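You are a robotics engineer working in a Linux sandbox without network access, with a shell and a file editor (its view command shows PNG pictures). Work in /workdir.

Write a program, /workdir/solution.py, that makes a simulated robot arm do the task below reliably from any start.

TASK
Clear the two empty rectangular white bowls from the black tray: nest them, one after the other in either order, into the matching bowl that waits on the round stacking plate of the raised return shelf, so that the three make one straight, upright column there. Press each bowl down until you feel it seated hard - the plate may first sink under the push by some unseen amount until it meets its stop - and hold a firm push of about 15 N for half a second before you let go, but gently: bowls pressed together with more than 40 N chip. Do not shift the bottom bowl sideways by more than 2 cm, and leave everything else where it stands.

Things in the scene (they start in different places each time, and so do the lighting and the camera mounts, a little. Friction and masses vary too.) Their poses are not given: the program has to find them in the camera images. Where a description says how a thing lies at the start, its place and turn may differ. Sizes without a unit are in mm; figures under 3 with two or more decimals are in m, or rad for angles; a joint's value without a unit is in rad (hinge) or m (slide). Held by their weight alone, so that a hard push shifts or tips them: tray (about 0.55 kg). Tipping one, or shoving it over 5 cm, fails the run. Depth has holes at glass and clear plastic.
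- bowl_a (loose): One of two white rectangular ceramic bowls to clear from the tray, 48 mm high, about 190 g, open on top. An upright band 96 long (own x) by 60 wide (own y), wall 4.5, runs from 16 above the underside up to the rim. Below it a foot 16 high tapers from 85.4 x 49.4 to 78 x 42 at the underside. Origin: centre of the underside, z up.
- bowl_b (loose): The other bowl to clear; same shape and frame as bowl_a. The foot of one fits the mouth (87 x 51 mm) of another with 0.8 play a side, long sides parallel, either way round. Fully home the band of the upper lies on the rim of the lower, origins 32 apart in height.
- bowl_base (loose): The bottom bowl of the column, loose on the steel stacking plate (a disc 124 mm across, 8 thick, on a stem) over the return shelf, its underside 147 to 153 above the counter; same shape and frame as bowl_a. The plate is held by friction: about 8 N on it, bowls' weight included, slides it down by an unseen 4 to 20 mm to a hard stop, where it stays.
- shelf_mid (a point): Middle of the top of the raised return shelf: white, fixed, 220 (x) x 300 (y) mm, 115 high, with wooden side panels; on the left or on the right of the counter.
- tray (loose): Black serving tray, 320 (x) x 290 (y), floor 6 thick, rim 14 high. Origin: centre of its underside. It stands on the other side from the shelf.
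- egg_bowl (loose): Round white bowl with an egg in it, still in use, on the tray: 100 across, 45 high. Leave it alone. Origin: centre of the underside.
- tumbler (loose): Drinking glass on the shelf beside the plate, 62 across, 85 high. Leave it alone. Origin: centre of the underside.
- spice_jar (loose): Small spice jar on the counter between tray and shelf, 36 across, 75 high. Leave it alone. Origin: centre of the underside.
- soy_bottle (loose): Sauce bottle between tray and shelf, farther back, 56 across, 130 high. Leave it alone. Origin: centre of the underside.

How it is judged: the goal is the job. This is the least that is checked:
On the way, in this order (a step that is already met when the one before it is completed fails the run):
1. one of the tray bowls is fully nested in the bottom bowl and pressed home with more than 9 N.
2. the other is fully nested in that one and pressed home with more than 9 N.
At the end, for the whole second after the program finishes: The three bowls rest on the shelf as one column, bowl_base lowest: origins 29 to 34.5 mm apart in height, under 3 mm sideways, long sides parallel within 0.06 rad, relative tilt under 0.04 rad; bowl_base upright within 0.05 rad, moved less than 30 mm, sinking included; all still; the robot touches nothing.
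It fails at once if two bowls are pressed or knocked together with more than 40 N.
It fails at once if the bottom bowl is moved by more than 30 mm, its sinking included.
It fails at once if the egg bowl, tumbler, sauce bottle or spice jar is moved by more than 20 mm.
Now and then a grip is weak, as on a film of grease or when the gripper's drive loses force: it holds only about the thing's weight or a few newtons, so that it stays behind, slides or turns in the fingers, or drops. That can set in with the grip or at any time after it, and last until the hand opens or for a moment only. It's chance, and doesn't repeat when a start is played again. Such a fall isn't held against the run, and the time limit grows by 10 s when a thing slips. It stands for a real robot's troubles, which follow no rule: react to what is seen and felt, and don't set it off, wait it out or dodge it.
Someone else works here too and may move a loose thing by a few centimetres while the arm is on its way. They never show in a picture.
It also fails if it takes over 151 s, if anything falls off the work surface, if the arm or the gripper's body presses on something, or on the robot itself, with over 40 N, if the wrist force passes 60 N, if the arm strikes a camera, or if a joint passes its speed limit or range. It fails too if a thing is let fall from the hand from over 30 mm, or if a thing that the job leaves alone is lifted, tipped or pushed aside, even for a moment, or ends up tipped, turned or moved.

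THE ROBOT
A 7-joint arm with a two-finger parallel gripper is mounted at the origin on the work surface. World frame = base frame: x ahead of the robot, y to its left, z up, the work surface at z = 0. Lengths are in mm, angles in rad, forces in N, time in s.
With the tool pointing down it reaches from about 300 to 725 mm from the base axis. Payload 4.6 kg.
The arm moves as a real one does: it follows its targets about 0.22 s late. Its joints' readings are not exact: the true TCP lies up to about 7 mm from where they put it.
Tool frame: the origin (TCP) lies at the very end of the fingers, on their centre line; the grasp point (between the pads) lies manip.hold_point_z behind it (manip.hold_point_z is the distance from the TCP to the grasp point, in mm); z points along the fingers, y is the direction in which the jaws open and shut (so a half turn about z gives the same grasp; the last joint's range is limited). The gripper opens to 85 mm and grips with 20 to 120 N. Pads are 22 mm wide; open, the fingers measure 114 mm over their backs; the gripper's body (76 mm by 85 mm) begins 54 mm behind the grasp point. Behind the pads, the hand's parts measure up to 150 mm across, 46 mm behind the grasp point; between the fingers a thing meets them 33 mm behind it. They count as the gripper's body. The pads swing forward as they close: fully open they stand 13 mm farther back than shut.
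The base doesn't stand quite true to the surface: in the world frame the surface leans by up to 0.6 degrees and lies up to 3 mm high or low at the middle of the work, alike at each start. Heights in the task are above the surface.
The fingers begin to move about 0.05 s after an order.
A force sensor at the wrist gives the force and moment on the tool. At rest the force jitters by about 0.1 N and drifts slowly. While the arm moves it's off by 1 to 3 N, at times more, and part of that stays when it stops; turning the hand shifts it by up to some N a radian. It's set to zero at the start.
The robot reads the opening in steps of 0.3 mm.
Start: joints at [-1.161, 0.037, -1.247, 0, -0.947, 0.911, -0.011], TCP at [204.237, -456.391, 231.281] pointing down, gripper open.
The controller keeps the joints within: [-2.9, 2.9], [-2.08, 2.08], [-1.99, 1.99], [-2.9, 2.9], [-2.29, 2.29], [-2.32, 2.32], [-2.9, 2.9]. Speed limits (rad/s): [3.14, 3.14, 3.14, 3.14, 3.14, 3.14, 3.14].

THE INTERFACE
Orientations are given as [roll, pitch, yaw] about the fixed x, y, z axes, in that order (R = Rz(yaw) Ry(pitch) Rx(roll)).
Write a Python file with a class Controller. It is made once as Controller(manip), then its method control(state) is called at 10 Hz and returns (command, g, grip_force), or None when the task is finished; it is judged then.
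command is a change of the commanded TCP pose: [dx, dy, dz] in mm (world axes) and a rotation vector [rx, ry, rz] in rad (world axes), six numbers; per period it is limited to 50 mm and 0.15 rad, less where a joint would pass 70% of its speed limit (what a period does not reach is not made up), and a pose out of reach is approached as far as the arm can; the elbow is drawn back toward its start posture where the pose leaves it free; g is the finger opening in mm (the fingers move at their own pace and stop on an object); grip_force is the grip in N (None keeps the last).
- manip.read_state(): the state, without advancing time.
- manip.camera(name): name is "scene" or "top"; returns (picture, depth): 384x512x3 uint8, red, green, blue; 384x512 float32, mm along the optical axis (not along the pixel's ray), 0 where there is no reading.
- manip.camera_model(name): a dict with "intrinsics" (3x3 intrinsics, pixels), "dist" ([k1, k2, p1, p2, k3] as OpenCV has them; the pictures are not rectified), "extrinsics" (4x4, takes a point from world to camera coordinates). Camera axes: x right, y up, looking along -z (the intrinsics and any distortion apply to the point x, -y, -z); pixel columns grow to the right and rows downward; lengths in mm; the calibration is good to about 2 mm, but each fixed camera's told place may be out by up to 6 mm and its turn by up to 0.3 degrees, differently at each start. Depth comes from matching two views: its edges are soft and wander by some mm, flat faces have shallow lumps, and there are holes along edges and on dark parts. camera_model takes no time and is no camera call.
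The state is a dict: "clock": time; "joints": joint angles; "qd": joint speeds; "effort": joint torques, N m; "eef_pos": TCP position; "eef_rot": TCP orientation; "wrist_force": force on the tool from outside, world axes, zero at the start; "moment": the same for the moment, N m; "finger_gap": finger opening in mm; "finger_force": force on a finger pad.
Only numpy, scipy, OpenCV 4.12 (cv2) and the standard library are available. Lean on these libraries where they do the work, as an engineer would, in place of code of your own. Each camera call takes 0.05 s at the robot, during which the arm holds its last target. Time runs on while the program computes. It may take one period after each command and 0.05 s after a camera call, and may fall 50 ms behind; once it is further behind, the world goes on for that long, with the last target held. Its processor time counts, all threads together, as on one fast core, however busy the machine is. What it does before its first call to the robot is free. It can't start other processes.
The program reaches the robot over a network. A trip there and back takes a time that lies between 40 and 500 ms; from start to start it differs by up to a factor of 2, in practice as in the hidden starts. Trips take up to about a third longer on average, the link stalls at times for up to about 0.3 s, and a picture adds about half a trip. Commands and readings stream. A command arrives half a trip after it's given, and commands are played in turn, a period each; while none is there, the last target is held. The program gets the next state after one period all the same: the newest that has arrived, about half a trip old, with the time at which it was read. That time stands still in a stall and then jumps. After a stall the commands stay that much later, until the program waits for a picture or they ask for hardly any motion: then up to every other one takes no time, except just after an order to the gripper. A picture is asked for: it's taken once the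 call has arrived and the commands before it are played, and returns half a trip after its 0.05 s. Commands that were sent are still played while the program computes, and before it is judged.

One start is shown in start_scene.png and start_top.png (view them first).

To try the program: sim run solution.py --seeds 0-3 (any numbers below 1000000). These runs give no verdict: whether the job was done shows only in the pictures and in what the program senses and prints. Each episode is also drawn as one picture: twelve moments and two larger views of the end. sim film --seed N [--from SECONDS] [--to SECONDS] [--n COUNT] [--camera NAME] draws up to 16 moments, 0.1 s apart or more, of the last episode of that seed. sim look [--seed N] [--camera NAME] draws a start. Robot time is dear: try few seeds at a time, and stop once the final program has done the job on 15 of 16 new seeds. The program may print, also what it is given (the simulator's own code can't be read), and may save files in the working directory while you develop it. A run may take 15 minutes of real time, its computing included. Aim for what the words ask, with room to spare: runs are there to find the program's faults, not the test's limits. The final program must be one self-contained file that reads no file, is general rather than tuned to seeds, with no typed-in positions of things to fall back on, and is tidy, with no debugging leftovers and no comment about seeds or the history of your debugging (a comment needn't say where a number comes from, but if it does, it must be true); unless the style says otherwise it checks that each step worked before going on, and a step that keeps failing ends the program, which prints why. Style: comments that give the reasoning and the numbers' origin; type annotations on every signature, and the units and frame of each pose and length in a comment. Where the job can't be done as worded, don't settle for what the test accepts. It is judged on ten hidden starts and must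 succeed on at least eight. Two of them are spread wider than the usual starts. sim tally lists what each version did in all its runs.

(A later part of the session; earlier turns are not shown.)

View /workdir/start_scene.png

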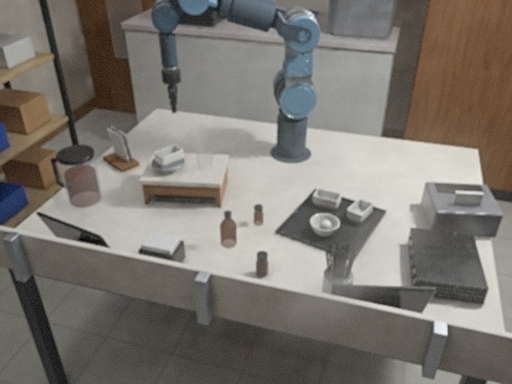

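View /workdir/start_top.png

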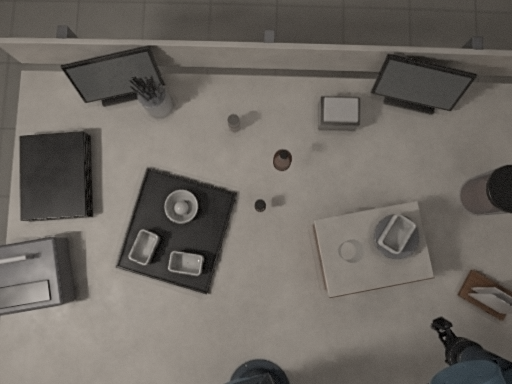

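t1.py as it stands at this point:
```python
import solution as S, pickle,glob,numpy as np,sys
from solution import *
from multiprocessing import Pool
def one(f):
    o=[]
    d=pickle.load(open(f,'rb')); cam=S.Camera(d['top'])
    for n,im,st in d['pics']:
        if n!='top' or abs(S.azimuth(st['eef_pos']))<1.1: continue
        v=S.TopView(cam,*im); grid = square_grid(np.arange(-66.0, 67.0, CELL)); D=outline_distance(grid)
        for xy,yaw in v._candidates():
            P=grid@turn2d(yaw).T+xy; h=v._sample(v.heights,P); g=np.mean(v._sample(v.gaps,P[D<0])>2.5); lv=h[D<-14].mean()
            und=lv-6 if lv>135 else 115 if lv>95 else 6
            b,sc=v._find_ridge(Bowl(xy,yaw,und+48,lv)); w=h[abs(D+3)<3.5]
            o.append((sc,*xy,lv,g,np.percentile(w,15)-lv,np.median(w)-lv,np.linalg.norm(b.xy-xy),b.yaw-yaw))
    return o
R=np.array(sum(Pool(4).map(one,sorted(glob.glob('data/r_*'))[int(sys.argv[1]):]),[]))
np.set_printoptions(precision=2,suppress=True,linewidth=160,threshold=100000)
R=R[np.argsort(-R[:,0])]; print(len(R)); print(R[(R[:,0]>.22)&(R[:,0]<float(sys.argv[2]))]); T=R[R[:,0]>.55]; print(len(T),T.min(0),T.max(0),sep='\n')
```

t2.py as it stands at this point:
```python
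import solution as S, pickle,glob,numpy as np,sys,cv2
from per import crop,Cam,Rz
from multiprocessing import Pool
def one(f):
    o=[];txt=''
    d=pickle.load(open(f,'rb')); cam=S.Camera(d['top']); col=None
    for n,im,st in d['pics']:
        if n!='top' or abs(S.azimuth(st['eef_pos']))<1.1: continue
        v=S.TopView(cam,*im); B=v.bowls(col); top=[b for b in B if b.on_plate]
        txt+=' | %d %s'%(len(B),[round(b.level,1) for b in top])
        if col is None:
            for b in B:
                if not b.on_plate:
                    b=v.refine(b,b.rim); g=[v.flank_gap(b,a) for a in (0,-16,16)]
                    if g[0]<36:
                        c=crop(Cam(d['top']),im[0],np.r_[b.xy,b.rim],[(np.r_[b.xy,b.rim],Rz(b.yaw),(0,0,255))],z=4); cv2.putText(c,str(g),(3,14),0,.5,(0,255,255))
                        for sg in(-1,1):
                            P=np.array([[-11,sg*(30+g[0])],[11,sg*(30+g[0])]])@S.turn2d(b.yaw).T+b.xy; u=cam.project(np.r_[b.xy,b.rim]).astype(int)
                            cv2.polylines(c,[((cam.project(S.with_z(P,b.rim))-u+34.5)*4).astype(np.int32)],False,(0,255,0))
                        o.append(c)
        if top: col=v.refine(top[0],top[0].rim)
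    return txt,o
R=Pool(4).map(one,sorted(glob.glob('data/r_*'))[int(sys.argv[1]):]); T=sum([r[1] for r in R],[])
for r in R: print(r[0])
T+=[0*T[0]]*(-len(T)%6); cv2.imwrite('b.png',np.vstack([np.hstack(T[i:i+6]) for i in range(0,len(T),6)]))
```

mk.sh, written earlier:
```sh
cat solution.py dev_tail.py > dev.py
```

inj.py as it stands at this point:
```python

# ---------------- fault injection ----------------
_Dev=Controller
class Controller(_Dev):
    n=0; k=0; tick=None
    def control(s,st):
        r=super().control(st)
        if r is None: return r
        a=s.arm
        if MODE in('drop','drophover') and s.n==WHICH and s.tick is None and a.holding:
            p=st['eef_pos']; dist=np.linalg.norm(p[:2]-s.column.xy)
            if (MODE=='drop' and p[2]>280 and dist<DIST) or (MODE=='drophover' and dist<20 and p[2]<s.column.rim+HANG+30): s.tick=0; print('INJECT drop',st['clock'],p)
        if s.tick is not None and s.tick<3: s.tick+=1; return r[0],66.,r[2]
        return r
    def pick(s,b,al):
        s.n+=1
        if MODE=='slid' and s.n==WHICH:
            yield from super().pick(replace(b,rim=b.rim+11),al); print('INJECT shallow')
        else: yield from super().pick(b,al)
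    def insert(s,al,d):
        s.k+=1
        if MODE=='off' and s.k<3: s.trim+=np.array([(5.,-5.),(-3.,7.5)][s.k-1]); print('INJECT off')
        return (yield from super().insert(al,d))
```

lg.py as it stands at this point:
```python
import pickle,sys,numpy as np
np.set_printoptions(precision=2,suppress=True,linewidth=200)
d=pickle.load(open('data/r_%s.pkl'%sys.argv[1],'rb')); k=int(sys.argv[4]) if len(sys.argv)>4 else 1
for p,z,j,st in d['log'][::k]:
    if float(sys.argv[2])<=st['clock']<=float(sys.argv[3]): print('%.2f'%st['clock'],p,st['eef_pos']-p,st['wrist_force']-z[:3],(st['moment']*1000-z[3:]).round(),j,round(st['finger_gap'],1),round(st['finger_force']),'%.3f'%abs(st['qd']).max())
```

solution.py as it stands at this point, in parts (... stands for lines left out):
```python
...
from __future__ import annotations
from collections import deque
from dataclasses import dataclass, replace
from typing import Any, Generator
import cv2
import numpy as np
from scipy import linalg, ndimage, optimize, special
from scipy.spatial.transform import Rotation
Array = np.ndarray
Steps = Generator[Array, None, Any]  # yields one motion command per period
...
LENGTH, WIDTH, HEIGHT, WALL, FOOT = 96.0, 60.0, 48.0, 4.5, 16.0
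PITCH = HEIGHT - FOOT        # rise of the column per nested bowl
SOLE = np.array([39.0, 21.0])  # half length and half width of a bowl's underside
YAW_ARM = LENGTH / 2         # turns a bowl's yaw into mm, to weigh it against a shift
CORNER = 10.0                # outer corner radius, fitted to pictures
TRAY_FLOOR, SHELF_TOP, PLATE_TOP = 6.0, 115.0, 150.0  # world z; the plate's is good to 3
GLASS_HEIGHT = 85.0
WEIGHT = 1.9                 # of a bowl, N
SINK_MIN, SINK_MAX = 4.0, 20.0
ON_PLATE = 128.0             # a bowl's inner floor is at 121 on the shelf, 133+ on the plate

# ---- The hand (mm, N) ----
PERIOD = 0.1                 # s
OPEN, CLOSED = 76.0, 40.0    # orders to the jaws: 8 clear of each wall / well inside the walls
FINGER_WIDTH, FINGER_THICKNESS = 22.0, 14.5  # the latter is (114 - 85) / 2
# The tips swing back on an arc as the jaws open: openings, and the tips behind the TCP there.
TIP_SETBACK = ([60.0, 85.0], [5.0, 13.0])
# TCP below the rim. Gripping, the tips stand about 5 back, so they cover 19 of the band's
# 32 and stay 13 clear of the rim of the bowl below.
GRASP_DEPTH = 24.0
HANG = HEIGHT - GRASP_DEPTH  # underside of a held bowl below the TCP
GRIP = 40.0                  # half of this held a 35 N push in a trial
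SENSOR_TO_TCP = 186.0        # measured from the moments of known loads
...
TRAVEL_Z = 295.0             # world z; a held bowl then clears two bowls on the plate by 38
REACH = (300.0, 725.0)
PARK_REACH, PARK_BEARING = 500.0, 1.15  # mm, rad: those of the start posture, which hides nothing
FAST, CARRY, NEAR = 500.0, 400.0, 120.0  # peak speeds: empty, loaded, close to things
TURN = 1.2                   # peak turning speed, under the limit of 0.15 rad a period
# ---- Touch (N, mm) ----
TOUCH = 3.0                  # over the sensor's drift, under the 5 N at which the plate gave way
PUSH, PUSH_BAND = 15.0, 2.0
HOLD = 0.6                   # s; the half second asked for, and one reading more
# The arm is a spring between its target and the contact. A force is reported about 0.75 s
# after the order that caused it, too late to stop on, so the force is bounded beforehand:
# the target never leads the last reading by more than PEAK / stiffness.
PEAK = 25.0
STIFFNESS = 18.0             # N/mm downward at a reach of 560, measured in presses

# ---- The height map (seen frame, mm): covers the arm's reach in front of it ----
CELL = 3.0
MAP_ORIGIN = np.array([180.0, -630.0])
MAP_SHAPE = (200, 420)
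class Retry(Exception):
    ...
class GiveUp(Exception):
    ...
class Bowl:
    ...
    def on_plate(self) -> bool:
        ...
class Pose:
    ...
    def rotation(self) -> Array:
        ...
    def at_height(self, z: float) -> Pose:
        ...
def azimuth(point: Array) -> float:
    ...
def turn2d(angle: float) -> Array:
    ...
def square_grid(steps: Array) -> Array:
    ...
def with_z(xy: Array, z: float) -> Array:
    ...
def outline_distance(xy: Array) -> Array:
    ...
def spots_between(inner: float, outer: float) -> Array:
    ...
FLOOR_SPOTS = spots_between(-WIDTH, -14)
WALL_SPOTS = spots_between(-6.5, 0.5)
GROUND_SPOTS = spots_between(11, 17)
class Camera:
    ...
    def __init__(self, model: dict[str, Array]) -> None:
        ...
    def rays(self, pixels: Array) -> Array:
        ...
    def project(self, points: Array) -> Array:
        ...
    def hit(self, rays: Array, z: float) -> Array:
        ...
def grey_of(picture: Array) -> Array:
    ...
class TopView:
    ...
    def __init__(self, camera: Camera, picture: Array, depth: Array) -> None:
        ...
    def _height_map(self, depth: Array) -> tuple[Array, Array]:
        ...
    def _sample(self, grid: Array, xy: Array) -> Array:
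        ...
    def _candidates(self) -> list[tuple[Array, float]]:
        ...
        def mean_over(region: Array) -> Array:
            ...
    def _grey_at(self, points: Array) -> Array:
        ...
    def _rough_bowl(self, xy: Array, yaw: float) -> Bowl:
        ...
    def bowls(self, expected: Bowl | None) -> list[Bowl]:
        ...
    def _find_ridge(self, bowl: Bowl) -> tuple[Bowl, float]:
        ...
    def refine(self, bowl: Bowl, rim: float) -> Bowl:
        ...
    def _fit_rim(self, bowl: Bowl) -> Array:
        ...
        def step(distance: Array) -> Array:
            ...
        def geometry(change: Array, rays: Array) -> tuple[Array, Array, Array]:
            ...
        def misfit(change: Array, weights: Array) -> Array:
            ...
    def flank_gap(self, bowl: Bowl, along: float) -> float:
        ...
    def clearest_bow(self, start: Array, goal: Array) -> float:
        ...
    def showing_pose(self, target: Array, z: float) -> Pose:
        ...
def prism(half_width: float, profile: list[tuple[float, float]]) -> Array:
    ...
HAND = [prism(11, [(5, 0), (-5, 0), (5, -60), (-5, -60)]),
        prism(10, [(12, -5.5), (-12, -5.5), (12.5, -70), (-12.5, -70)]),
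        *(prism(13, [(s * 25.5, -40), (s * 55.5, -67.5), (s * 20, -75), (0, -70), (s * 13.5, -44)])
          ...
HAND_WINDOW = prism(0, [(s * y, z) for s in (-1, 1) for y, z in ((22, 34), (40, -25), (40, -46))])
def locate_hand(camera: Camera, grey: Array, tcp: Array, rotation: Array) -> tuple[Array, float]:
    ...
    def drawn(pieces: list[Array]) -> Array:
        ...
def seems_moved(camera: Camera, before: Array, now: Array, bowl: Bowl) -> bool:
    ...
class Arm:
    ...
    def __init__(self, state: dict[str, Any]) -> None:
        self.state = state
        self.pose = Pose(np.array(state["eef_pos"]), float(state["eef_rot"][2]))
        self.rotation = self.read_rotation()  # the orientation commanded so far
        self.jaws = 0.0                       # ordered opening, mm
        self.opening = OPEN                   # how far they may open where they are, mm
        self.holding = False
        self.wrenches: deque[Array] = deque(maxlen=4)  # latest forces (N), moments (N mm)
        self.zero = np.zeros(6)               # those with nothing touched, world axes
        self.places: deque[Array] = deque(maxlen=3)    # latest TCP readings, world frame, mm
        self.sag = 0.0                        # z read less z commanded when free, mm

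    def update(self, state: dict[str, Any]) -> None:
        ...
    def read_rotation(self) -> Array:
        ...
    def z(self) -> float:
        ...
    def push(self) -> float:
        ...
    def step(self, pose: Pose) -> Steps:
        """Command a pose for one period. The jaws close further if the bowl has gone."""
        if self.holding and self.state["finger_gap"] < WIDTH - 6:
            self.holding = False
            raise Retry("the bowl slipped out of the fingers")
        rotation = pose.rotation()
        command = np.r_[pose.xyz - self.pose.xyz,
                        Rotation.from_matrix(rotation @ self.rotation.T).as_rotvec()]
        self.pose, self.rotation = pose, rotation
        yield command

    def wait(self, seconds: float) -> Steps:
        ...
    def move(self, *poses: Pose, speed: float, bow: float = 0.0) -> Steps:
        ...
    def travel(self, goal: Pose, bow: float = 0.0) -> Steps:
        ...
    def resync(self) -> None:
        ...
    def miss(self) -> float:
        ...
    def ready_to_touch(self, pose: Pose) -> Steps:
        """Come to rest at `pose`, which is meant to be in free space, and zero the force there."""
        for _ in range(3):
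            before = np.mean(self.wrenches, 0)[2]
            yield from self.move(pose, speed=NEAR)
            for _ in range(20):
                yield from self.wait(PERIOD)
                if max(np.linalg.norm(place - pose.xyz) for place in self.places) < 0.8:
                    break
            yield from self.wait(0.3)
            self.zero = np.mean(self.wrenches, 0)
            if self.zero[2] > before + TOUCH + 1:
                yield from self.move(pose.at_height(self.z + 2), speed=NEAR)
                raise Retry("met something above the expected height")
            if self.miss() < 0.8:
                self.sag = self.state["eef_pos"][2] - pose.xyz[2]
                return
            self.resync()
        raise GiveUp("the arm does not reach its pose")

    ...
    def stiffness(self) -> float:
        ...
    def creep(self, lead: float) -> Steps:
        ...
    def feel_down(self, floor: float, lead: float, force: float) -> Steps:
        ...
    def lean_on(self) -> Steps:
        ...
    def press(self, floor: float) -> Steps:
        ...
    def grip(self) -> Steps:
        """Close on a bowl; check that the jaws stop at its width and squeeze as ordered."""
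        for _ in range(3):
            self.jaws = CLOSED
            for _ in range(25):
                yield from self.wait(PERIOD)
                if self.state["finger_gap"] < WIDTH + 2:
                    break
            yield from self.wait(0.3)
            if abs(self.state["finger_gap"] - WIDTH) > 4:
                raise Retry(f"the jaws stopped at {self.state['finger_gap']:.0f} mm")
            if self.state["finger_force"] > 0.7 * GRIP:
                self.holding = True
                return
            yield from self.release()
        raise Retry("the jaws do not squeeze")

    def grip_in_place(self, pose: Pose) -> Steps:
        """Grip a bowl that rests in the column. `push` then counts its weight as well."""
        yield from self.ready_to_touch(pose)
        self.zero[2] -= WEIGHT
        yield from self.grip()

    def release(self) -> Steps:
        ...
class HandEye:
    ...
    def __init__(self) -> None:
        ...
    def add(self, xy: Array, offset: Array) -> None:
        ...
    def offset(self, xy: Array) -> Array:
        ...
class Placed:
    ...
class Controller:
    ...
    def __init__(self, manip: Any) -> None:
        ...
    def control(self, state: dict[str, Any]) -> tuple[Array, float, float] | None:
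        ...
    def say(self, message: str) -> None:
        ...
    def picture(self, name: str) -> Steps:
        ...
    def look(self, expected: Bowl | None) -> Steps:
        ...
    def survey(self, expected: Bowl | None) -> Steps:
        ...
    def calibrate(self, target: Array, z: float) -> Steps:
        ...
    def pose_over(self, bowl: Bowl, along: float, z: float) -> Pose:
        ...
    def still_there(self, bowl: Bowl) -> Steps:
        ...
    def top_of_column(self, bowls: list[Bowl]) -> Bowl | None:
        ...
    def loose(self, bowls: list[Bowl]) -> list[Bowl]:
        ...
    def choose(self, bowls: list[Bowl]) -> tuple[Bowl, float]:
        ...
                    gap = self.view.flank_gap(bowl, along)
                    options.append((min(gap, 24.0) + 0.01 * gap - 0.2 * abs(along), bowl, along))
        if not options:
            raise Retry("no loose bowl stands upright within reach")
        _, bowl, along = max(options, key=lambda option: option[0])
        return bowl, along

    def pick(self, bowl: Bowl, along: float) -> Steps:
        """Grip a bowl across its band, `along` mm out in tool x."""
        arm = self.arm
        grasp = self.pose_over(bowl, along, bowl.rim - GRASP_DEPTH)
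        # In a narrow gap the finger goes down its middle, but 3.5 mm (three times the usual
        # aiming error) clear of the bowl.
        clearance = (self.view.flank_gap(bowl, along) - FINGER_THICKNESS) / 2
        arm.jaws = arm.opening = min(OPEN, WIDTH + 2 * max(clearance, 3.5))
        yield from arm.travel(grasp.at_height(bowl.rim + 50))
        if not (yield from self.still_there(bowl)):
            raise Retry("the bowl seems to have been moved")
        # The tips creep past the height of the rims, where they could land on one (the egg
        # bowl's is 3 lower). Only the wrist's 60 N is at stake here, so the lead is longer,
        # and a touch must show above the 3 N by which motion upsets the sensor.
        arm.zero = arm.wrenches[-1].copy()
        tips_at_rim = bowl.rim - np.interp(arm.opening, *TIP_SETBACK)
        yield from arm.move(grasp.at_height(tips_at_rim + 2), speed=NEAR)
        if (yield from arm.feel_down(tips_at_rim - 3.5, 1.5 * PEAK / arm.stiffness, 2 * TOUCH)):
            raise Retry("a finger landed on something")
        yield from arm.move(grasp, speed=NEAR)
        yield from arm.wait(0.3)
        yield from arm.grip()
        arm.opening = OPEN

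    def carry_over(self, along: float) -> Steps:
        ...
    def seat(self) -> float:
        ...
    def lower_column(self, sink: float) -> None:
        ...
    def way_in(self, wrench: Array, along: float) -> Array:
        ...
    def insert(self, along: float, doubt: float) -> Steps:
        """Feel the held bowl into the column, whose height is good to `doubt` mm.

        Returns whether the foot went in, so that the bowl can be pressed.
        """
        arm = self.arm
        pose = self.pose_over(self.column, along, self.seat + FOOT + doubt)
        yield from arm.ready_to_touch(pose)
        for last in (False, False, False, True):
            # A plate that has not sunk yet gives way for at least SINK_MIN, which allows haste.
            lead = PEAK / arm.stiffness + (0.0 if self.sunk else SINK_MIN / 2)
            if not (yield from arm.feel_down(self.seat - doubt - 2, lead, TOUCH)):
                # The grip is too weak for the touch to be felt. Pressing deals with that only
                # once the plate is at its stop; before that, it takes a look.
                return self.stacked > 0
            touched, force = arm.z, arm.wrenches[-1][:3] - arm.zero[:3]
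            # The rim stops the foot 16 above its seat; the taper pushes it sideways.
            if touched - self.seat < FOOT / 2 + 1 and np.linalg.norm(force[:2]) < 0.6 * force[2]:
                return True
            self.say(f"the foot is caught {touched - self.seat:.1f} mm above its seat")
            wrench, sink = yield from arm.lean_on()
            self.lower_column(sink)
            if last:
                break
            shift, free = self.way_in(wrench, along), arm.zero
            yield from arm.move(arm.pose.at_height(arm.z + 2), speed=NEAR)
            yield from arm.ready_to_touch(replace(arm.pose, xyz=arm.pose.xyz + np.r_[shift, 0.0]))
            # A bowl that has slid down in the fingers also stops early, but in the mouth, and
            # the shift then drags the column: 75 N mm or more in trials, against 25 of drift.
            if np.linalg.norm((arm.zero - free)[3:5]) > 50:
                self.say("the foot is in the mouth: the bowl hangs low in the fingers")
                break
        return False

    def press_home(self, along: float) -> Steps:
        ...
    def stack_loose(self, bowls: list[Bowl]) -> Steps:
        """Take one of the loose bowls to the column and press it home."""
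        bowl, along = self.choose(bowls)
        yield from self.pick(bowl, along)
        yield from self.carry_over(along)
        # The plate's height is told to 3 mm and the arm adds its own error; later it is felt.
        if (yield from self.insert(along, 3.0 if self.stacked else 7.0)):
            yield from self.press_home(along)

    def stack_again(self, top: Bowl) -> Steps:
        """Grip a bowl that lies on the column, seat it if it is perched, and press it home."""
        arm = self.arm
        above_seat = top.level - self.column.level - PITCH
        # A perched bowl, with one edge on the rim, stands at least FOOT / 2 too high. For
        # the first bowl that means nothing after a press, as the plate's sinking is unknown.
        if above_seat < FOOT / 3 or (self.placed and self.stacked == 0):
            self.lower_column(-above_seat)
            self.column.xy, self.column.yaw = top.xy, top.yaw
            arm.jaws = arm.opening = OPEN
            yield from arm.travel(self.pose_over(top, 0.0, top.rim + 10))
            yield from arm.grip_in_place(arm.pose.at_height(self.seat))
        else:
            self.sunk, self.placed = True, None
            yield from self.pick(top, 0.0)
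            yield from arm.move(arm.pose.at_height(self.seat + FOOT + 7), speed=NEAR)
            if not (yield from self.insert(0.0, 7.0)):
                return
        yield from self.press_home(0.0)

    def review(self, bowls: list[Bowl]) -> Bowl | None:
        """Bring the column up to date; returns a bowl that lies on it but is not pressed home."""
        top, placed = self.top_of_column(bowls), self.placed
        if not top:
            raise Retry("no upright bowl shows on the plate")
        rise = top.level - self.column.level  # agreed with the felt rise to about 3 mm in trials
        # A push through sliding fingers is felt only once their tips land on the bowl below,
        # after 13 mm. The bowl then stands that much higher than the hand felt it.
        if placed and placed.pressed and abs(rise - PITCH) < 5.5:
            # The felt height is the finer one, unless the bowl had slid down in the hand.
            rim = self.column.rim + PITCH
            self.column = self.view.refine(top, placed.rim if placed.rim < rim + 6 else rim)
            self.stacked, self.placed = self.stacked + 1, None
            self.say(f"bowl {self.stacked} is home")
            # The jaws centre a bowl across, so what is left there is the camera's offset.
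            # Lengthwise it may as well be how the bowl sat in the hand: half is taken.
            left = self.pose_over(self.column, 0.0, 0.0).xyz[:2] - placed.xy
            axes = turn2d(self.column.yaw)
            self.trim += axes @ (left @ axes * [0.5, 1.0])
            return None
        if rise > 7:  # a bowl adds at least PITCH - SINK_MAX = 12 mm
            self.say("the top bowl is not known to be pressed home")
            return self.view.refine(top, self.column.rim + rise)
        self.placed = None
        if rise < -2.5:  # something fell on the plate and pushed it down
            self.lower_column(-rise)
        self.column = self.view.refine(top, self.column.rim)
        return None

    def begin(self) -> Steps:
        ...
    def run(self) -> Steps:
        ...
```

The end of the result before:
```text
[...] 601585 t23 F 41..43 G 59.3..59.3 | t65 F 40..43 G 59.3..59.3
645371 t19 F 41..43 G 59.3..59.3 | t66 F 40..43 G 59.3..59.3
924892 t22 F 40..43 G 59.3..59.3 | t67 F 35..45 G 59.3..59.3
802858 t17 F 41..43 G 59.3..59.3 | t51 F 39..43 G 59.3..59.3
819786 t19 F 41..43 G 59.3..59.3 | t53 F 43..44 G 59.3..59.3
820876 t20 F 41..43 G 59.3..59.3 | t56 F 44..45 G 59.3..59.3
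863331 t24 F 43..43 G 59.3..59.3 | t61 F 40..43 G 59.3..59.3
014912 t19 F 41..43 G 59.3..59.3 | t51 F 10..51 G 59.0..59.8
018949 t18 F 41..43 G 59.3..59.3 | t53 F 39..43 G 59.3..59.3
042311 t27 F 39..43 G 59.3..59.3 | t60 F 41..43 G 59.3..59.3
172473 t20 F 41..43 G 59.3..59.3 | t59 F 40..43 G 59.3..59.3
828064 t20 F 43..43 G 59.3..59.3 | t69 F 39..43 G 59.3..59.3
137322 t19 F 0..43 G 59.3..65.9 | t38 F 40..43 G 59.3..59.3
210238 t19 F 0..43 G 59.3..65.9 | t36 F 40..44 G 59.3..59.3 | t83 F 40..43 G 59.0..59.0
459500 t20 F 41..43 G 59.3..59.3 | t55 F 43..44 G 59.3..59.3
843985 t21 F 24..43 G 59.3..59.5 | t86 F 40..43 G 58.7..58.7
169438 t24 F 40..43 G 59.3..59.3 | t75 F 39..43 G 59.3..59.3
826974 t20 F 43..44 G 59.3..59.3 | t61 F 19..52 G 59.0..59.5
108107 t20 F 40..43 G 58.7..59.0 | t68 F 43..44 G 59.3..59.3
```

```bash
cd /workdir && cp solution.py v4.py && python3 - <<'E'
s=open('solution.py').read()
def R(a,b):
    global s
    assert s.count(a)==1,(s.count(a),a); s=s.replace(a,b)
R("PEAK = 25.0","PEAK = 23.0")
R("""OPEN, CLOSED = 76.0, 40.0    # orders to the jaws: 8 clear of each wall / well inside the walls
""","""OPEN, CLOSED = 76.0, 40.0    # orders to the jaws: 8 clear of each wall / well inside the walls
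WIDEST = 85.0                # the jaws' full opening
""")
R("TIP_SETBACK = ([60.0, 85.0], [5.0, 13.0])","TIP_SETBACK = ([WIDTH, WIDEST], [5.0, 13.0])")
R("""        self.holding = False
        self.wrenches""","""        self.holding = False
        self.squeeze = 0.0                    # force on a pad when the grip was taken, N
        self.slid = False                     # whether the grip has faltered since
        self.wrenches""")
R("""            raise Retry("the bowl slipped out of the fingers")
""","""            raise Retry("the bowl slipped out of the fingers")
        # In trials a sound grip stayed within 4 N, and a sliding bowl upset it by more.
        self.slid |= self.holding and abs(self.state["finger_force"] - self.squeeze) > 5.5
""")
R("""        \"\"\"Come to rest at `pose`, which is meant to be in free space, and zero the force there.\"\"\"
        for _ in range(3):""","""        \"\"\"Come to rest at `pose`, or above whatever is in the way, and zero the force there.\"\"\"
        for _ in range(4):""")
R("""                yield from self.move(pose.at_height(self.z + 2), speed=NEAR)
                raise Retry("met something above the expected height")
            if self.miss() < 0.8:
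                self.sag = self.state["eef_pos"][2] - pose.xyz[2]
                return
            self.resync()
""","""                pose = pose.at_height(self.z + 2)
            elif self.miss() < 0.8:
                self.sag = self.state["eef_pos"][2] - pose.xyz[2]
                return
            else:
                self.resync()
""")
R("""                self.holding = True
""","""                self.holding, self.squeeze, self.slid = True, self.state["finger_force"], False
""")
R("""        yield from self.ready_to_touch(pose)
        self.zero[2] -= WEIGHT
""","""        yield from self.ready_to_touch(pose)
        if self.z > pose.xyz[2] + 1:
            raise Retry("a finger landed on something")
        self.zero[2] -= WEIGHT
""")
R('''    def pick(self, bowl: Bowl, along: float) -> Steps:
        """Grip a bowl across its band, `along` mm out in tool x."""
''','''    def pick(self, bowl: Bowl, along: float, opening: float, slope: float) -> Steps:
        """Grip a bowl across its band, `along` mm out in tool x, coming down `opening` mm wide.

        Its rim may rise and fall by `slope` mm about its mean height.
        """
''')
R("""        # In a narrow gap the finger goes down its middle, but 3.5 mm (three times the usual
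        # aiming error) clear of the bowl.
        clearance = (self.view.flank_gap(bowl, along) - FINGER_THICKNESS) / 2
        arm.jaws = arm.opening = min(OPEN, WIDTH + 2 * max(clearance, 3.5))
""","""        arm.jaws = arm.opening = opening
""")
R("""        tips_at_rim = bowl.rim - np.interp(arm.opening, *TIP_SETBACK)
        yield from arm.move(grasp.at_height(tips_at_rim + 2), speed=NEAR)
        if (yield from arm.feel_down(tips_at_rim - 3.5, 1.5 * PEAK / arm.stiffness, 2 * TOUCH)):
""","""        tips_at_rim = bowl.rim - np.interp(opening, *TIP_SETBACK)
        yield from arm.move(grasp.at_height(tips_at_rim + slope + 2), speed=NEAR)
        lead = 1.5 * PEAK / arm.stiffness
        if (yield from arm.feel_down(tips_at_rim - slope - 3.5, lead, 2 * TOUCH)):
""")
R("""        pose = self.pose_over(self.column, along, self.seat + FOOT + doubt)
        yield from arm.ready_to_touch(pose)
""","""        # The fingers cover 19 mm of the band, so a bowl still held has slid by less than that.
        start = self.seat + FOOT + doubt + (15.0 if arm.slid else 0.0)
        yield from arm.ready_to_touch(self.pose_over(self.column, along, start))
""")
R("""        yield from self.pick(bowl, along)
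""","""        # In a narrow gap the finger goes down its middle, but 3.5 mm (three times the usual
        # aiming error) clear of the bowl.
        clearance = max((self.view.flank_gap(bowl, along) - FINGER_THICKNESS) / 2, 3.5)
        yield from self.pick(bowl, along, min(OPEN, WIDTH + 2 * clearance), 0.0)
""")
R("3.0 if self.stacked else 7.0","4.0 if self.stacked else 7.0")
R("""            yield from self.pick(top, 0.0)
            yield from arm.move(arm.pose.at_height(self.seat + FOOT + 7), speed=NEAR)
""","""            # Perched, it leans by up to 0.3 rad: its foot juts out to one side of the column
            # and its rim to the other. Jaws that close between the two set it upright.
            middle = replace(top, xy=(top.xy + self.column.xy) / 2)
            yield from self.pick(middle, 0.0, WIDEST, FOOT / 2)
            yield from arm.move(arm.pose.at_height(self.seat + FOOT + 7), speed=NEAR)
""")
R("""            return self.view.refine(top, self.column.rim + rise)
""","""            # Depth overrates a leaning bowl, whose rim stands FOOT / 2 too high on average.
            return self.view.refine(top, self.column.rim + min(rise, PITCH + FOOT / 2))
""")
open('solution.py','w').write(s)
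i=open('inj.py').read()
i=i.replace("def pick(s,b,al):","def pick(s,b,al,*r):").replace("rim=b.rim+11),al)","rim=b.rim+11),al,*r)").replace("super().pick(b,al)","super().pick(b,al,*r)")
i=i.replace("        return (yield from super().insert(al,d))","""        if MODE=='perch' and s.k==WHICH:
            a=s.arm; p=s.pose_over(s.column,al,s.seat+FOOT+d); p.xyz[:2]+=turn2d(p.yaw)@np.array(DIST)
            yield from a.ready_to_touch(p); yield from a.feel_down(s.seat,1.,TOUCH); print('INJECT perch',a.z-s.seat); return False
        return (yield from super().insert(al,d))""")
open('inj.py','w').write(i)
E
sh mk.sh; mk(){ (cat dev.py; echo "MODE,WHICH,DIST='$2',$3,$4"; cat inj.py) > $1.py; }
mk t1 perch 2 "(0.,7.5)"; mk t2 perch 1 "(7.5,0.)"
(sim run t1.py --seeds 28 > o1.txt 2>&1 &  sim run t2.py --seeds 29 > o2.txt 2>&1; wait); cat o1.txt o2.txt
```

```text
seed 28: ran (151.41 s, 2.95 s of it while the program computed)
  peaks (forces smoothed over 0.04 s; joint_speed as a share of its limit): {'wrist_N': 20.41, 'joint_speed': 0.41}
  printed:
          bowls [(599, 263, 0.32, 200, 159.2), (480, -281, 2.24, 54, 13.6), (419, -164, 0.72, 54, 15.4)]
       6.3 s  camera offset [-10.9   4.3] mm, match 0.97
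      10.2 s  camera offset [-7.2 11. ] mm, match 0.96
          choose [ 478.69 -281.37] -0.89 0.0 gap 36.0
      37.9 s  push 13.1 N after giving way by 9.9 mm
          touch above seat 6.4  r 661 peak 19.3 model 14.0
          bowls [(600, 263, 0.33, 224, 182.4), (419, -164, 0.72, 54, 14.8)]
      41.8 s  bowl 1 is home
          rise-32 1.1 resid [ 0.93 -0.45] column moved [ 1.04 -0.61] dyaw 0.008
          choose [ 417.76 -164.84] 0.72 0.0 gap 36.0
      52.7 s  the bowl slipped out of the fingers
          bowls [(600, 263, 0.32, 223, 181.7), (419, -164, 0.72, 54, 13.2)]
          choose [ 417.88 -164.73] 0.72 0.0 gap 36.0
    INJECT perch 18.488914279548567
          bowls [(602, 257, 0.34, 263, 222.2)]
      78.7 s  the top bowl is not known to be pressed home
          rise-32 8.5 resid None column moved [ 0.42 -6.38] dyaw 0.012
      93.2 s  the jaws stopped at 64 mm
          bowls [(603, 256, 0.32, 264, 223.1)]
      97.1 s  the top bowl is not known to be pressed home
          rise-32 9.4 resid None column moved [ 0.84 -7.59] dyaw 0.001
     111.5 s  the jaws stopped at 64 mm
          bowls [(604, 257, 0.32, 261, 219.9)]
     115.4 s  the top bowl is not known to be pressed home
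          rise-32 6.2 resid None column moved [ 1.28 -7.68] dyaw 0.004
     129.8 s  the jaws stopped at 64 mm
          bowls [(604, 257, 0.32, 261, 220.3)]
     133.7 s  the top bowl is not known to be pressed home
          rise-32 6.6 resid None column moved [ 1.54 -7.95] dyaw 0.003
     148.1 s  the jaws stopped at 64 mm
     149.8 s  giving up: six tries in a row did not get a bowl home
           /workdir/data/r_1799223792352.pkl
seed 28 drawn, picture: /workdir/pics/film_40_28.png
1 run
seed 29: ran (112.99 s, 2.24 s of it while the program computed)
  peaks (forces smoothed over 0.04 s; joint_speed as a share of its limit): {'wrist_N': 19.44, 'joint_speed': 0.34}
  printed:
          bowls [(443, -239, 0.32, 54, 16.3), (506, -340, 0.37, 54, 16.1), (537, 297, 1.32, 201, 159.6)]
       7.0 s  camera offset [-8.2 -5.7] mm, match 0.95
      10.8 s  camera offset [-8.   3.4] mm, match 0.99
          choose [ 442.49 -240.88] 0.32 0.0 gap 36.0
    INJECT perch 15.96236262503598
          bowls [(507, -341, 0.37, 54, 14.1), (538, 296, 1.32, 240, 196.9)]
      35.5 s  the top bowl is not known to be pressed home
          rise-32 5.3 resid None column moved [-0.61 -0.92] dyaw -0.013
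      65.6 s  push 15.4 N after giving way by 9.8 mm
          touch above seat 5.6  r 620 peak 18.2 model 15.4
          bowls [(507, -341, 0.37, 54, 16.3), (538, 297, 1.28, 229, 187.6)]
      69.4 s  the top bowl is not known to be pressed home
          rise-32 5.8 resid [-0.5  -0.82] column moved [-0.65 -0.96] dyaw -0.001
      78.7 s  push 14.3 N after giving way by 0.2 mm
          touch above seat -0.0  r 620 peak 16.6 model 15.4
          bowls [(507, -341, 0.37, 54, 15.6), (540, 297, 1.3, 230, 187.5)]
      82.6 s  bowl 1 is home
          rise-32 0.0 resid [ 0.29 -0.95] column moved [ 0.45 -1.37] dyaw -0.003
          choose [ 506.55 -342.53] 0.37 0.0 gap 36.0
     107.2 s  push 13.8 N after giving way by 0.9 mm
          touch above seat 8.4  r 621 peak 13.8 model 15.4
          bowls [(536, 289, 1.35, 260, 216.9)]
     110.8 s  bowl 2 is home
          rise-32 -2.6 resid [-8.02  0.27] column moved [-7.67  0.08] dyaw -0.000
     110.8 s  done: three bowls stand in one column
           /workdir/data/r_1799223622175.pkl
seed 29 drawn, picture: /workdir/pics/film_39_29.png
1 run
```

```bash
cd /workdir && cat > zoom.py <<'E'
import pickle,cv2,numpy as np,sys
import solution as S
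d=pickle.load(open('data/r_%s.pkl'%sys.argv[1],'rb')); P=np.array(eval(sys.argv[2]),float); t0=float(sys.argv[3])
cam=S.Camera(d['scene']); top=S.Camera(d['top']); ims=[]
for i,(n,r,s) in enumerate(d['pics']):
    if s['clock']>t0:
        c=(cam if n=='scene' else top).project(P)
        p=cv2.getRectSubPix(r[0],(70,80),tuple(c)); p=cv2.resize(p,None,fx=4,fy=4,interpolation=cv2.INTER_CUBIC)
        cv2.putText(p,'%s %.0f'%(n,s['clock']),(2,14),0,.5,(255,255,0)); ims.append(p)
while len(ims)%5: ims.append(ims[0]*0)
cv2.imwrite('a.png',np.vstack([np.hstack(ims[i:i+5]) for i in range(0,len(ims),5)])[...,::-1])
E
python3 zoom.py 1799223622175 "(538,297,225)" 30; python3 lg.py 1799223622175 88 108 3; python3 lg.py 1799223792352 88 94 2
```

View /workdir/a.png

```text
88.11 [ 511.11 -347.9   104.  ] [ 0.12 -0.44 27.21] [0.8  2.24 2.09] [-30.   9. -56.] 76.0 76.1 0 0.290
88.93 [ 511.42 -348.26   83.74] [-0.1   0.03 20.63] [-0.19 -0.19 -0.15] [ 2. -5. 11.] 76.0 76.1 0 0.002
89.24 [ 511.16 -347.95   51.69] [-0.02 -0.13 51.24] [-0.05  0.03 -0.16] [ -7. -29.  19.] 76.0 76.1 0 0.032
89.53 [ 511.11 -347.9    45.88] [-0.26  0.01 36.99] [-0.05 -0.19  0.07] [-9. -8. 14.] 76.0 76.1 0 0.154
89.83 [ 511.11 -347.9    45.88] [-0.6   0.24  8.15] [ 0.11 -0.42  0.73] [ -2. -22.  18.] 76.0 76.1 0 0.098
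90.14 [ 511.11 -347.9    44.68] [-0.29  0.35  1.51] [ 0.22 -0.08 -0.09] [  1. -13.  11.] 76.0 76.1 0 0.013
90.43 [ 511.11 -347.9    43.32] [-0.1   0.18  2.22] [ 0.26 -0.29 -0.06] [-2. -6. 12.] 76.0 76.1 0 0.009
90.73 [ 511.11 -347.9    42.18] [-0.26  0.26  2.22] [ 0.28 -0.45  0.01] [ -9. -15.  16.] 76.0 76.1 0 0.011
91.03 [ 511.11 -347.9    40.76] [-0.4   0.34  2.22] [ 0.06 -0.05  0.29] [ -8. -14.  17.] 76.0 76.1 0 0.007
91.33 [ 511.11 -347.9    39.56] [-0.42  0.36  2.22] [0.09 0.07 0.14] [ -0. -14.  12.] 76.0 76.1 0 0.009
91.64 [ 511.11 -347.9    38.18] [-0.44  0.37  2.22] [ 0.34 -0.24  0.02] [-12. -12.  15.] 76.0 76.1 0 0.008
91.93 [ 511.11 -347.9    30.  ] [-0.44  0.37  9.18] [-0.03 -0.13 -0.14] [-11.  -9.   9.] 76.0 76.1 0 0.008
92.23 [ 511.11 -347.9    30.  ] [-0.6   0.47  6.88] [ 0.5  -0.19  0.17] [ -9. -12.  22.] 76.0 76.1 0 0.030
92.53 [ 511.11 -347.9    30.  ] [-0.69  0.54  0.34] [ 0.04 -0.04 -0.17] [  1. -19.  14.] 40.0 76.1 0 0.013
92.83 [ 511.11 -347.9    30.  ] [-0.27  0.23 -0.04] [-3.19  1.69 13.65] [281. 591. -13.] 40.0 59.3 40 0.018
93.14 [ 511.11 -347.9    34.66] [-0.22  0.19 -4.7 ] [-2.09  1.95 11.9 ] [283. 352.  -6.] 40.0 59.3 42 0.001
93.43 [ 511.11 -347.9    92.22] [ -0.22   0.2  -62.26] [-2.81  2.27 12.76] [399. 507. -17.] 40.0 59.3 42 0.001
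93.73 [ 511.11 -347.9   182.61] [  -0.96    0.7  -147.16] [ 0.18  0.57 -2.74] [-14.  -3.   5.] 40.0 59.3 43 0.127
94.03 [ 511.21 -347.29  264.  ] [   0.04   -0.67 -174.15] [-0.67 -0.28 -2.27] [-15. -14.  17.] 40.0 59.3 43 0.383
94.34 [ 515.54 -317.14  295.  ] [  -3.59  -31.29 -116.47] [ 1.08 -0.63 -2.72] [ -8. -36.  16.] 40.0 59.3 43 0.603
94.63 [ 520.28 -251.06  295.  ] [ -8.73 -94.86 -38.39] [-0.1  -0.12 -1.47] [-54.   1.   6.] 40.0 59.3 43 0.472
94.93 [ 519.82 -164.81  295.  ] [  -4.48 -152.27   -3.77] [-0.67 -1.83 -1.94] [-38.   8.  13.] 40.0 59.3 43 0.241
95.24 [517.82 -72.92 295.  ] [   2.19 -178.5    -0.24] [ 0.65 -0.14 -2.06] [-32. -29.  29.] 40.0 59.3 43 0.405
95.54 [522.25  18.7  295.  ] [  -1.99 -185.64    0.1 ] [ 0.35 -1.06 -1.88] [ -1. -32.  26.] 40.0 59.3 43 0.514
95.83 [533.38 110.32 295.  ] [ -14.55 -188.85    0.03] [-0.49 -2.86 -2.13] [  7. -23.  39.] 40.0 59.3 43 0.573
96.13 [542.85 197.27 295.  ] [ -20.64 -184.73   -0.52] [-0.31 -2.73 -3.04] [ 20. -16.  41.] 40.0 59.3 43 0.580
96.43 [545.06 265.68 295.  ] [ -12.64 -162.27   -0.41] [-0.35 -1.74 -1.33] [ 37. -49.  54.] 40.0 59.3 43 0.532
96.74 [543.68 299.05 295.  ] [  -2.02 -106.87   -0.34] [-0.6  -3.27 -1.41] [ 47. -39.  68.] 40.0 59.3 43 0.429
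97.03 [543.59 300.27 289.83] [  0.24 -41.17   4.7 ] [-1.34 -2.49 -1.38] [ 70. -30.  70.] 40.0 59.3 43 0.290
97.33 [543.59 300.27 289.83] [-0.21 -5.79  4.04] [-1.61 -2.51 -1.84] [ 80. -35.  69.] 40.0 59.3 43 0.073
98.14 [543.43 300.5  275.44] [-0.09  0.19 13.65] [-1.46 -2.85 -1.8 ] [ 25. -26.  74.] 40.0 59.3 43 0.003
98.44 [543.59 300.27 253.83] [-0.33  0.43 35.37] [-1.18 -2.89 -1.84] [ 39. -38.  60.] 40.0 59.3 43 0.020
98.74 [543.59 300.27 253.83] [-0.23  0.51 21.08] [-1.87 -2.63 -0.98] [ 32. -18.  75.] 40.0 59.3 43 0.247
99.04 [543.59 300.27 253.83] [-0.46  0.4   2.56] [-1.37 -3.17 -1.68] [ 29. -28.  66.] 40.0 59.3 43 0.056
99.34 [543.59 300.27 253.83] [-0.32  0.38  0.48] [-1.4  -2.8  -1.81] [ 34. -27.  73.] 40.0 59.3 43 0.004
99.64 [543.59 300.27 253.83] [-0.24  0.15  0.27] [-1.45 -2.82 -1.69] [ 40. -33.  57.] 40.0 59.3 43 0.002
99.94 [543.59 300.27 252.63] [-0.2   0.02  1.45] [ 0.33  0.11 -0.08] [5. 4. 9.] 40.0 59.3 43 0.001
100.24 [543.59 300.27 252.33] [-0.19 -0.    1.75] [ 0.13 -0.    0.1 ] [-5. 10.  7.] 40.0 59.3 43 0.003
100.54 [543.59 300.27 251.19] [-0.18 -0.    1.75] [ 0.05 -0.35  0.16] [ 2.  5. 15.] 40.0 59.3 43 0.010
100.85 [543.59 300.27 250.73] [-0.17 -0.01  1.75] [-0.04 -0.44  0.09] [-3.  6. -5.] 40.0 59.3 43 0.005
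101.15 [543.59 300.27 249.74] [-0.18 -0.01  1.75] [ 0.26 -0.19  0.03] [ -6.  17. -10.] 40.0 59.3 43 0.007
101.44 [543.59 300.27 249.19] [-0.17  0.01  1.75] [ 0.12 -0.18 -0.1 ] [16. 13.  8.] 40.0 59.3 43 0.006
101.74 [543.59 300.27 248.32] [-0.18 -0.    1.75] [ 0.08 -0.16 -0.11] [0. 7. 3.] 40.0 59.3 43 0.008
102.04 [543.59 300.27 247.68] [-0.17  0.    1.75] [ 0.1  -0.24 -0.07] [-3. -4.  2.] 40.0 59.3 43 0.008
102.35 [543.59 300.27 246.85] [-0.18 -0.01  1.75] [-0.14 -0.01  0.06] [-5. 18.  9.] 40.0 59.3 43 0.007
102.65 [543.59 300.27 246.17] [-0.17 -0.    1.75] [ 0.14  0.08 -0.19] [ 3. 14. -1.] 40.0 59.3 43 0.006
102.95 [543.59 300.27 245.38] [-0.18 -0.    1.75] [ 0.2  -0.02  0.02] [6. 2. 2.] 40.0 59.3 43 0.005
103.25 [543.59 300.27 244.67] [-0.17 -0.01  1.75] [ 0.2  -0.17 -0.02] [-7. -4.  7.] 40.0 59.3 43 0.007
103.55 [543.59 300.27 243.9 ] [-0.18 -0.    1.75] [ 0.18  0.1  -0.21] [-11.   9.   8.] 40.0 59.3 43 0.007
103.84 [543.59 300.27 243.2 ] [-0.18  0.    1.75] [ 0.15 -0.34 -0.11] [-10.   8.  15.] 40.0 59.3 43 0.006
104.14 [543.59 300.27 242.44] [-0.18 -0.01  1.75] [ 0.15 -0.13 -0.1 ] [-4. -3.  8.] 40.0 59.3 43 0.006
104.44 [543.59 300.27 241.73] [-0.18  0.    1.75] [ 0.07 -0.22  0.2 ] [-8.  0.  8.] 40.0 59.3 43 0.006
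104.75 [543.59 300.27 241.07] [-0.1   0.    1.75] [ 0.   -0.2   1.71] [ 43. -20.  -2.] 40.0 59.3 43 0.006
105.04 [543.59 300.27 240.61] [0.01 0.06 1.75] [ 0.08 -0.46  6.22] [232.  18.   0.] 40.0 59.3 44 0.006
105.34 [543.59 300.27 240.25] [0.15 0.14 1.75] [-0.79  0.1   9.48] [473. 107.  39.] 40.0 59.3 44 0.003
105.64 [543.59 300.27 240.94] [0.27 0.21 0.84] [-0.97  0.38 12.27] [672. 213.  63.] 40.0 59.3 45 0.004
105.94 [543.59 300.27 240.94] [0.32 0.24 0.72] [-1.56  0.81 13.28] [770. 240.  76.] 40.0 59.3 45 0.001
106.25 [543.59 300.27 240.94] [0.32 0.23 0.73] [-1.41  0.82 13.24] [781. 259.  64.] 40.0 59.3 45 0.002
106.55 [543.59 300.27 240.94] [0.28 0.22 0.73] [-1.13  0.79 13.54] [793. 203.  61.] 40.0 59.3 45 0.001
106.85 [543.59 300.27 240.94] [0.25 0.19 0.7 ] [-1.14  0.63 13.61] [783. 169.  61.] 40.0 59.3 45 0.002
107.15 [543.59 300.27 241.39] [0.22 0.19 0.26] [-0.76  0.47 13.79] [787. 144.  37.] 40.0 59.3 45 0.002
107.45 [543.59 300.27 241.39] [0.2  0.17 0.28] [-0.7   0.56 13.6 ] [774. 134.  52.] 76.0 59.3 45 0.001
107.75 [543.59 300.27 241.39] [0.25 0.2  0.49] [-0.93  0.23 10.83] [586. 213.  47.] 76.0 59.3 45 0.002
88.17 [609.49 257.72 239.9 ] [0.01 0.17 2.32] [-0.04 -0.06  0.1 ] [  8. -10.  -6.] 85.0 84.9 0 0.011
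88.37 [609.49 257.72 239.11] [0.02 0.18 2.32] [-0.1  -0.14 -0.08] [10. 16.  4.] 85.0 84.9 0 0.012
88.57 [609.49 257.72 238.28] [0.02 0.18 2.32] [ 0.09  0.01 -0.  ] [-1.  6. -7.] 85.0 84.9 0 0.011
88.78 [609.49 257.72 237.48] [0.01 0.18 2.32] [ 0.09 -0.22  0.13] [-7. -9. -2.] 85.0 84.9 0 0.010
88.97 [609.49 257.72 236.73] [0.02 0.18 2.32] [-0.3   0.1   0.07] [ -5. -13.  -6.] 85.0 84.9 0 0.011
89.17 [609.49 257.72 235.92] [0.01 0.19 2.32] [-0.26 -0.11  0.09] [-10. -10.  -7.] 85.0 84.9 0 0.010
89.37 [609.49 257.72 235.11] [0.01 0.18 2.32] [-0.1  -0.37 -0.  ] [-18. -17. -11.] 85.0 84.9 0 0.010
89.57 [609.49 257.72 234.32] [0.01 0.18 2.32] [0.06 0.13 0.4 ] [-1.  1.  1.] 85.0 84.9 0 0.011
89.78 [609.49 257.72 233.51] [0.01 0.18 2.32] [-0.01  0.13 -0.06] [  1. -16.  -1.] 85.0 84.9 0 0.011
89.97 [609.49 257.72 236.15] [ 0.01  0.18 -1.12] [ 0.22 -0.23 -0.11] [-10.  11.   2.] 85.0 84.9 0 0.011
90.17 [609.49 257.72 236.15] [ 0.02  0.18 -1.88] [-0.18 -0.13 -0.08] [ 3. -9.  8.] 85.0 84.9 0 0.010
90.37 [609.49 257.72 236.15] [-0.01  0.18 -2.33] [-0.03 -0.34 -0.09] [-6. -9.  5.] 40.0 84.9 0 0.002
90.57 [609.49 257.72 236.15] [ 0.01  0.18 -0.56] [-0.19  0.05 -0.13] [-1. -1.  2.] 40.0 84.9 0 0.017
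90.77 [609.49 257.72 236.15] [ 0.01  0.18 -0.25] [ 0.1  -0.06 -0.16] [-12.  -3.  -5.] 40.0 82.5 0 0.005
90.97 [609.49 257.72 236.15] [0.28 0.26 0.63] [-1.32 -1.73 11.11] [-221.  308.  -20.] 40.0 64.3 40 0.001
91.17 [609.49 257.72 236.15] [0.28 0.26 0.64] [-1.24 -1.69 10.93] [-215.  324.  -26.] 40.0 64.3 40 0.001
91.37 [609.49 257.72 236.15] [0.28 0.27 0.65] [-1.51 -1.5  10.52] [-216.  354.  -31.] 40.0 64.3 40 0.000
91.57 [609.49 257.72 236.15] [0.29 0.26 0.67] [-1.41 -1.72  9.92] [-214.  343.  -37.] 40.0 64.3 41 0.001
91.77 [609.49 257.72 236.15] [0.26 0.25 0.68] [-1.   -1.62  9.4 ] [-192.  248.  -29.] 40.0 64.1 41 0.001
91.97 [609.49 257.72 236.15] [0.25 0.25 0.7 ] [-0.72 -1.29  8.95] [-175.  200.  -33.] 40.0 64.1 41 0.001
92.17 [609.49 257.72 236.15] [0.23 0.24 0.71] [-0.45 -1.43  8.78] [-171.  143.  -35.] 40.0 64.1 41 0.001
92.38 [609.49 257.72 236.15] [0.21 0.23 0.71] [-0.28 -1.32  8.43] [-163.  102.  -36.] 40.0 64.1 41 0.001
92.58 [609.49 257.72 236.15] [0.21 0.23 0.73] [ 0.08 -1.14  8.4 ] [-148.   60.  -36.] 40.0 64.1 41 0.001
92.77 [609.49 257.72 236.15] [0.19 0.22 0.73] [ 0.36 -1.3   8.03] [-154.   16.  -31.] 40.0 64.1 41 0.001
92.97 [609.49 257.72 236.15] [0.18 0.21 0.73] [ 0.3  -1.19  7.6 ] [-140.  -12.  -34.] 40.0 64.1 41 0.000
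93.17 [609.49 257.72 237.04] [ 0.17  0.21 -0.14] [ 0.56 -1.22  7.53] [-127.  -30.  -40.] 40.0 64.1 41 0.002
93.37 [609.49 257.72 237.04] [ 0.18  0.21 -0.14] [ 0.26 -0.89  7.58] [-129.   -7.  -41.] 40.0 64.1 41 0.001
93.57 [609.49 257.72 237.04] [ 0.17  0.21 -0.14] [ 0.43 -1.06  7.53] [-132.  -44.  -41.] 85.0 64.1 41 0.002
93.77 [609.49 257.72 237.04] [ 0.26  0.25 -0.01] [-0.09 -1.22  3.79] [-189.   93.  -23.] 85.0 64.1 41 0.005
93.97 [609.49 257.72 237.04] [ 0.05  0.17 -0.35] [ 0.03 -0.12 -0.09] [-2. -5.  8.] 85.0 80.1 0 0.002
```

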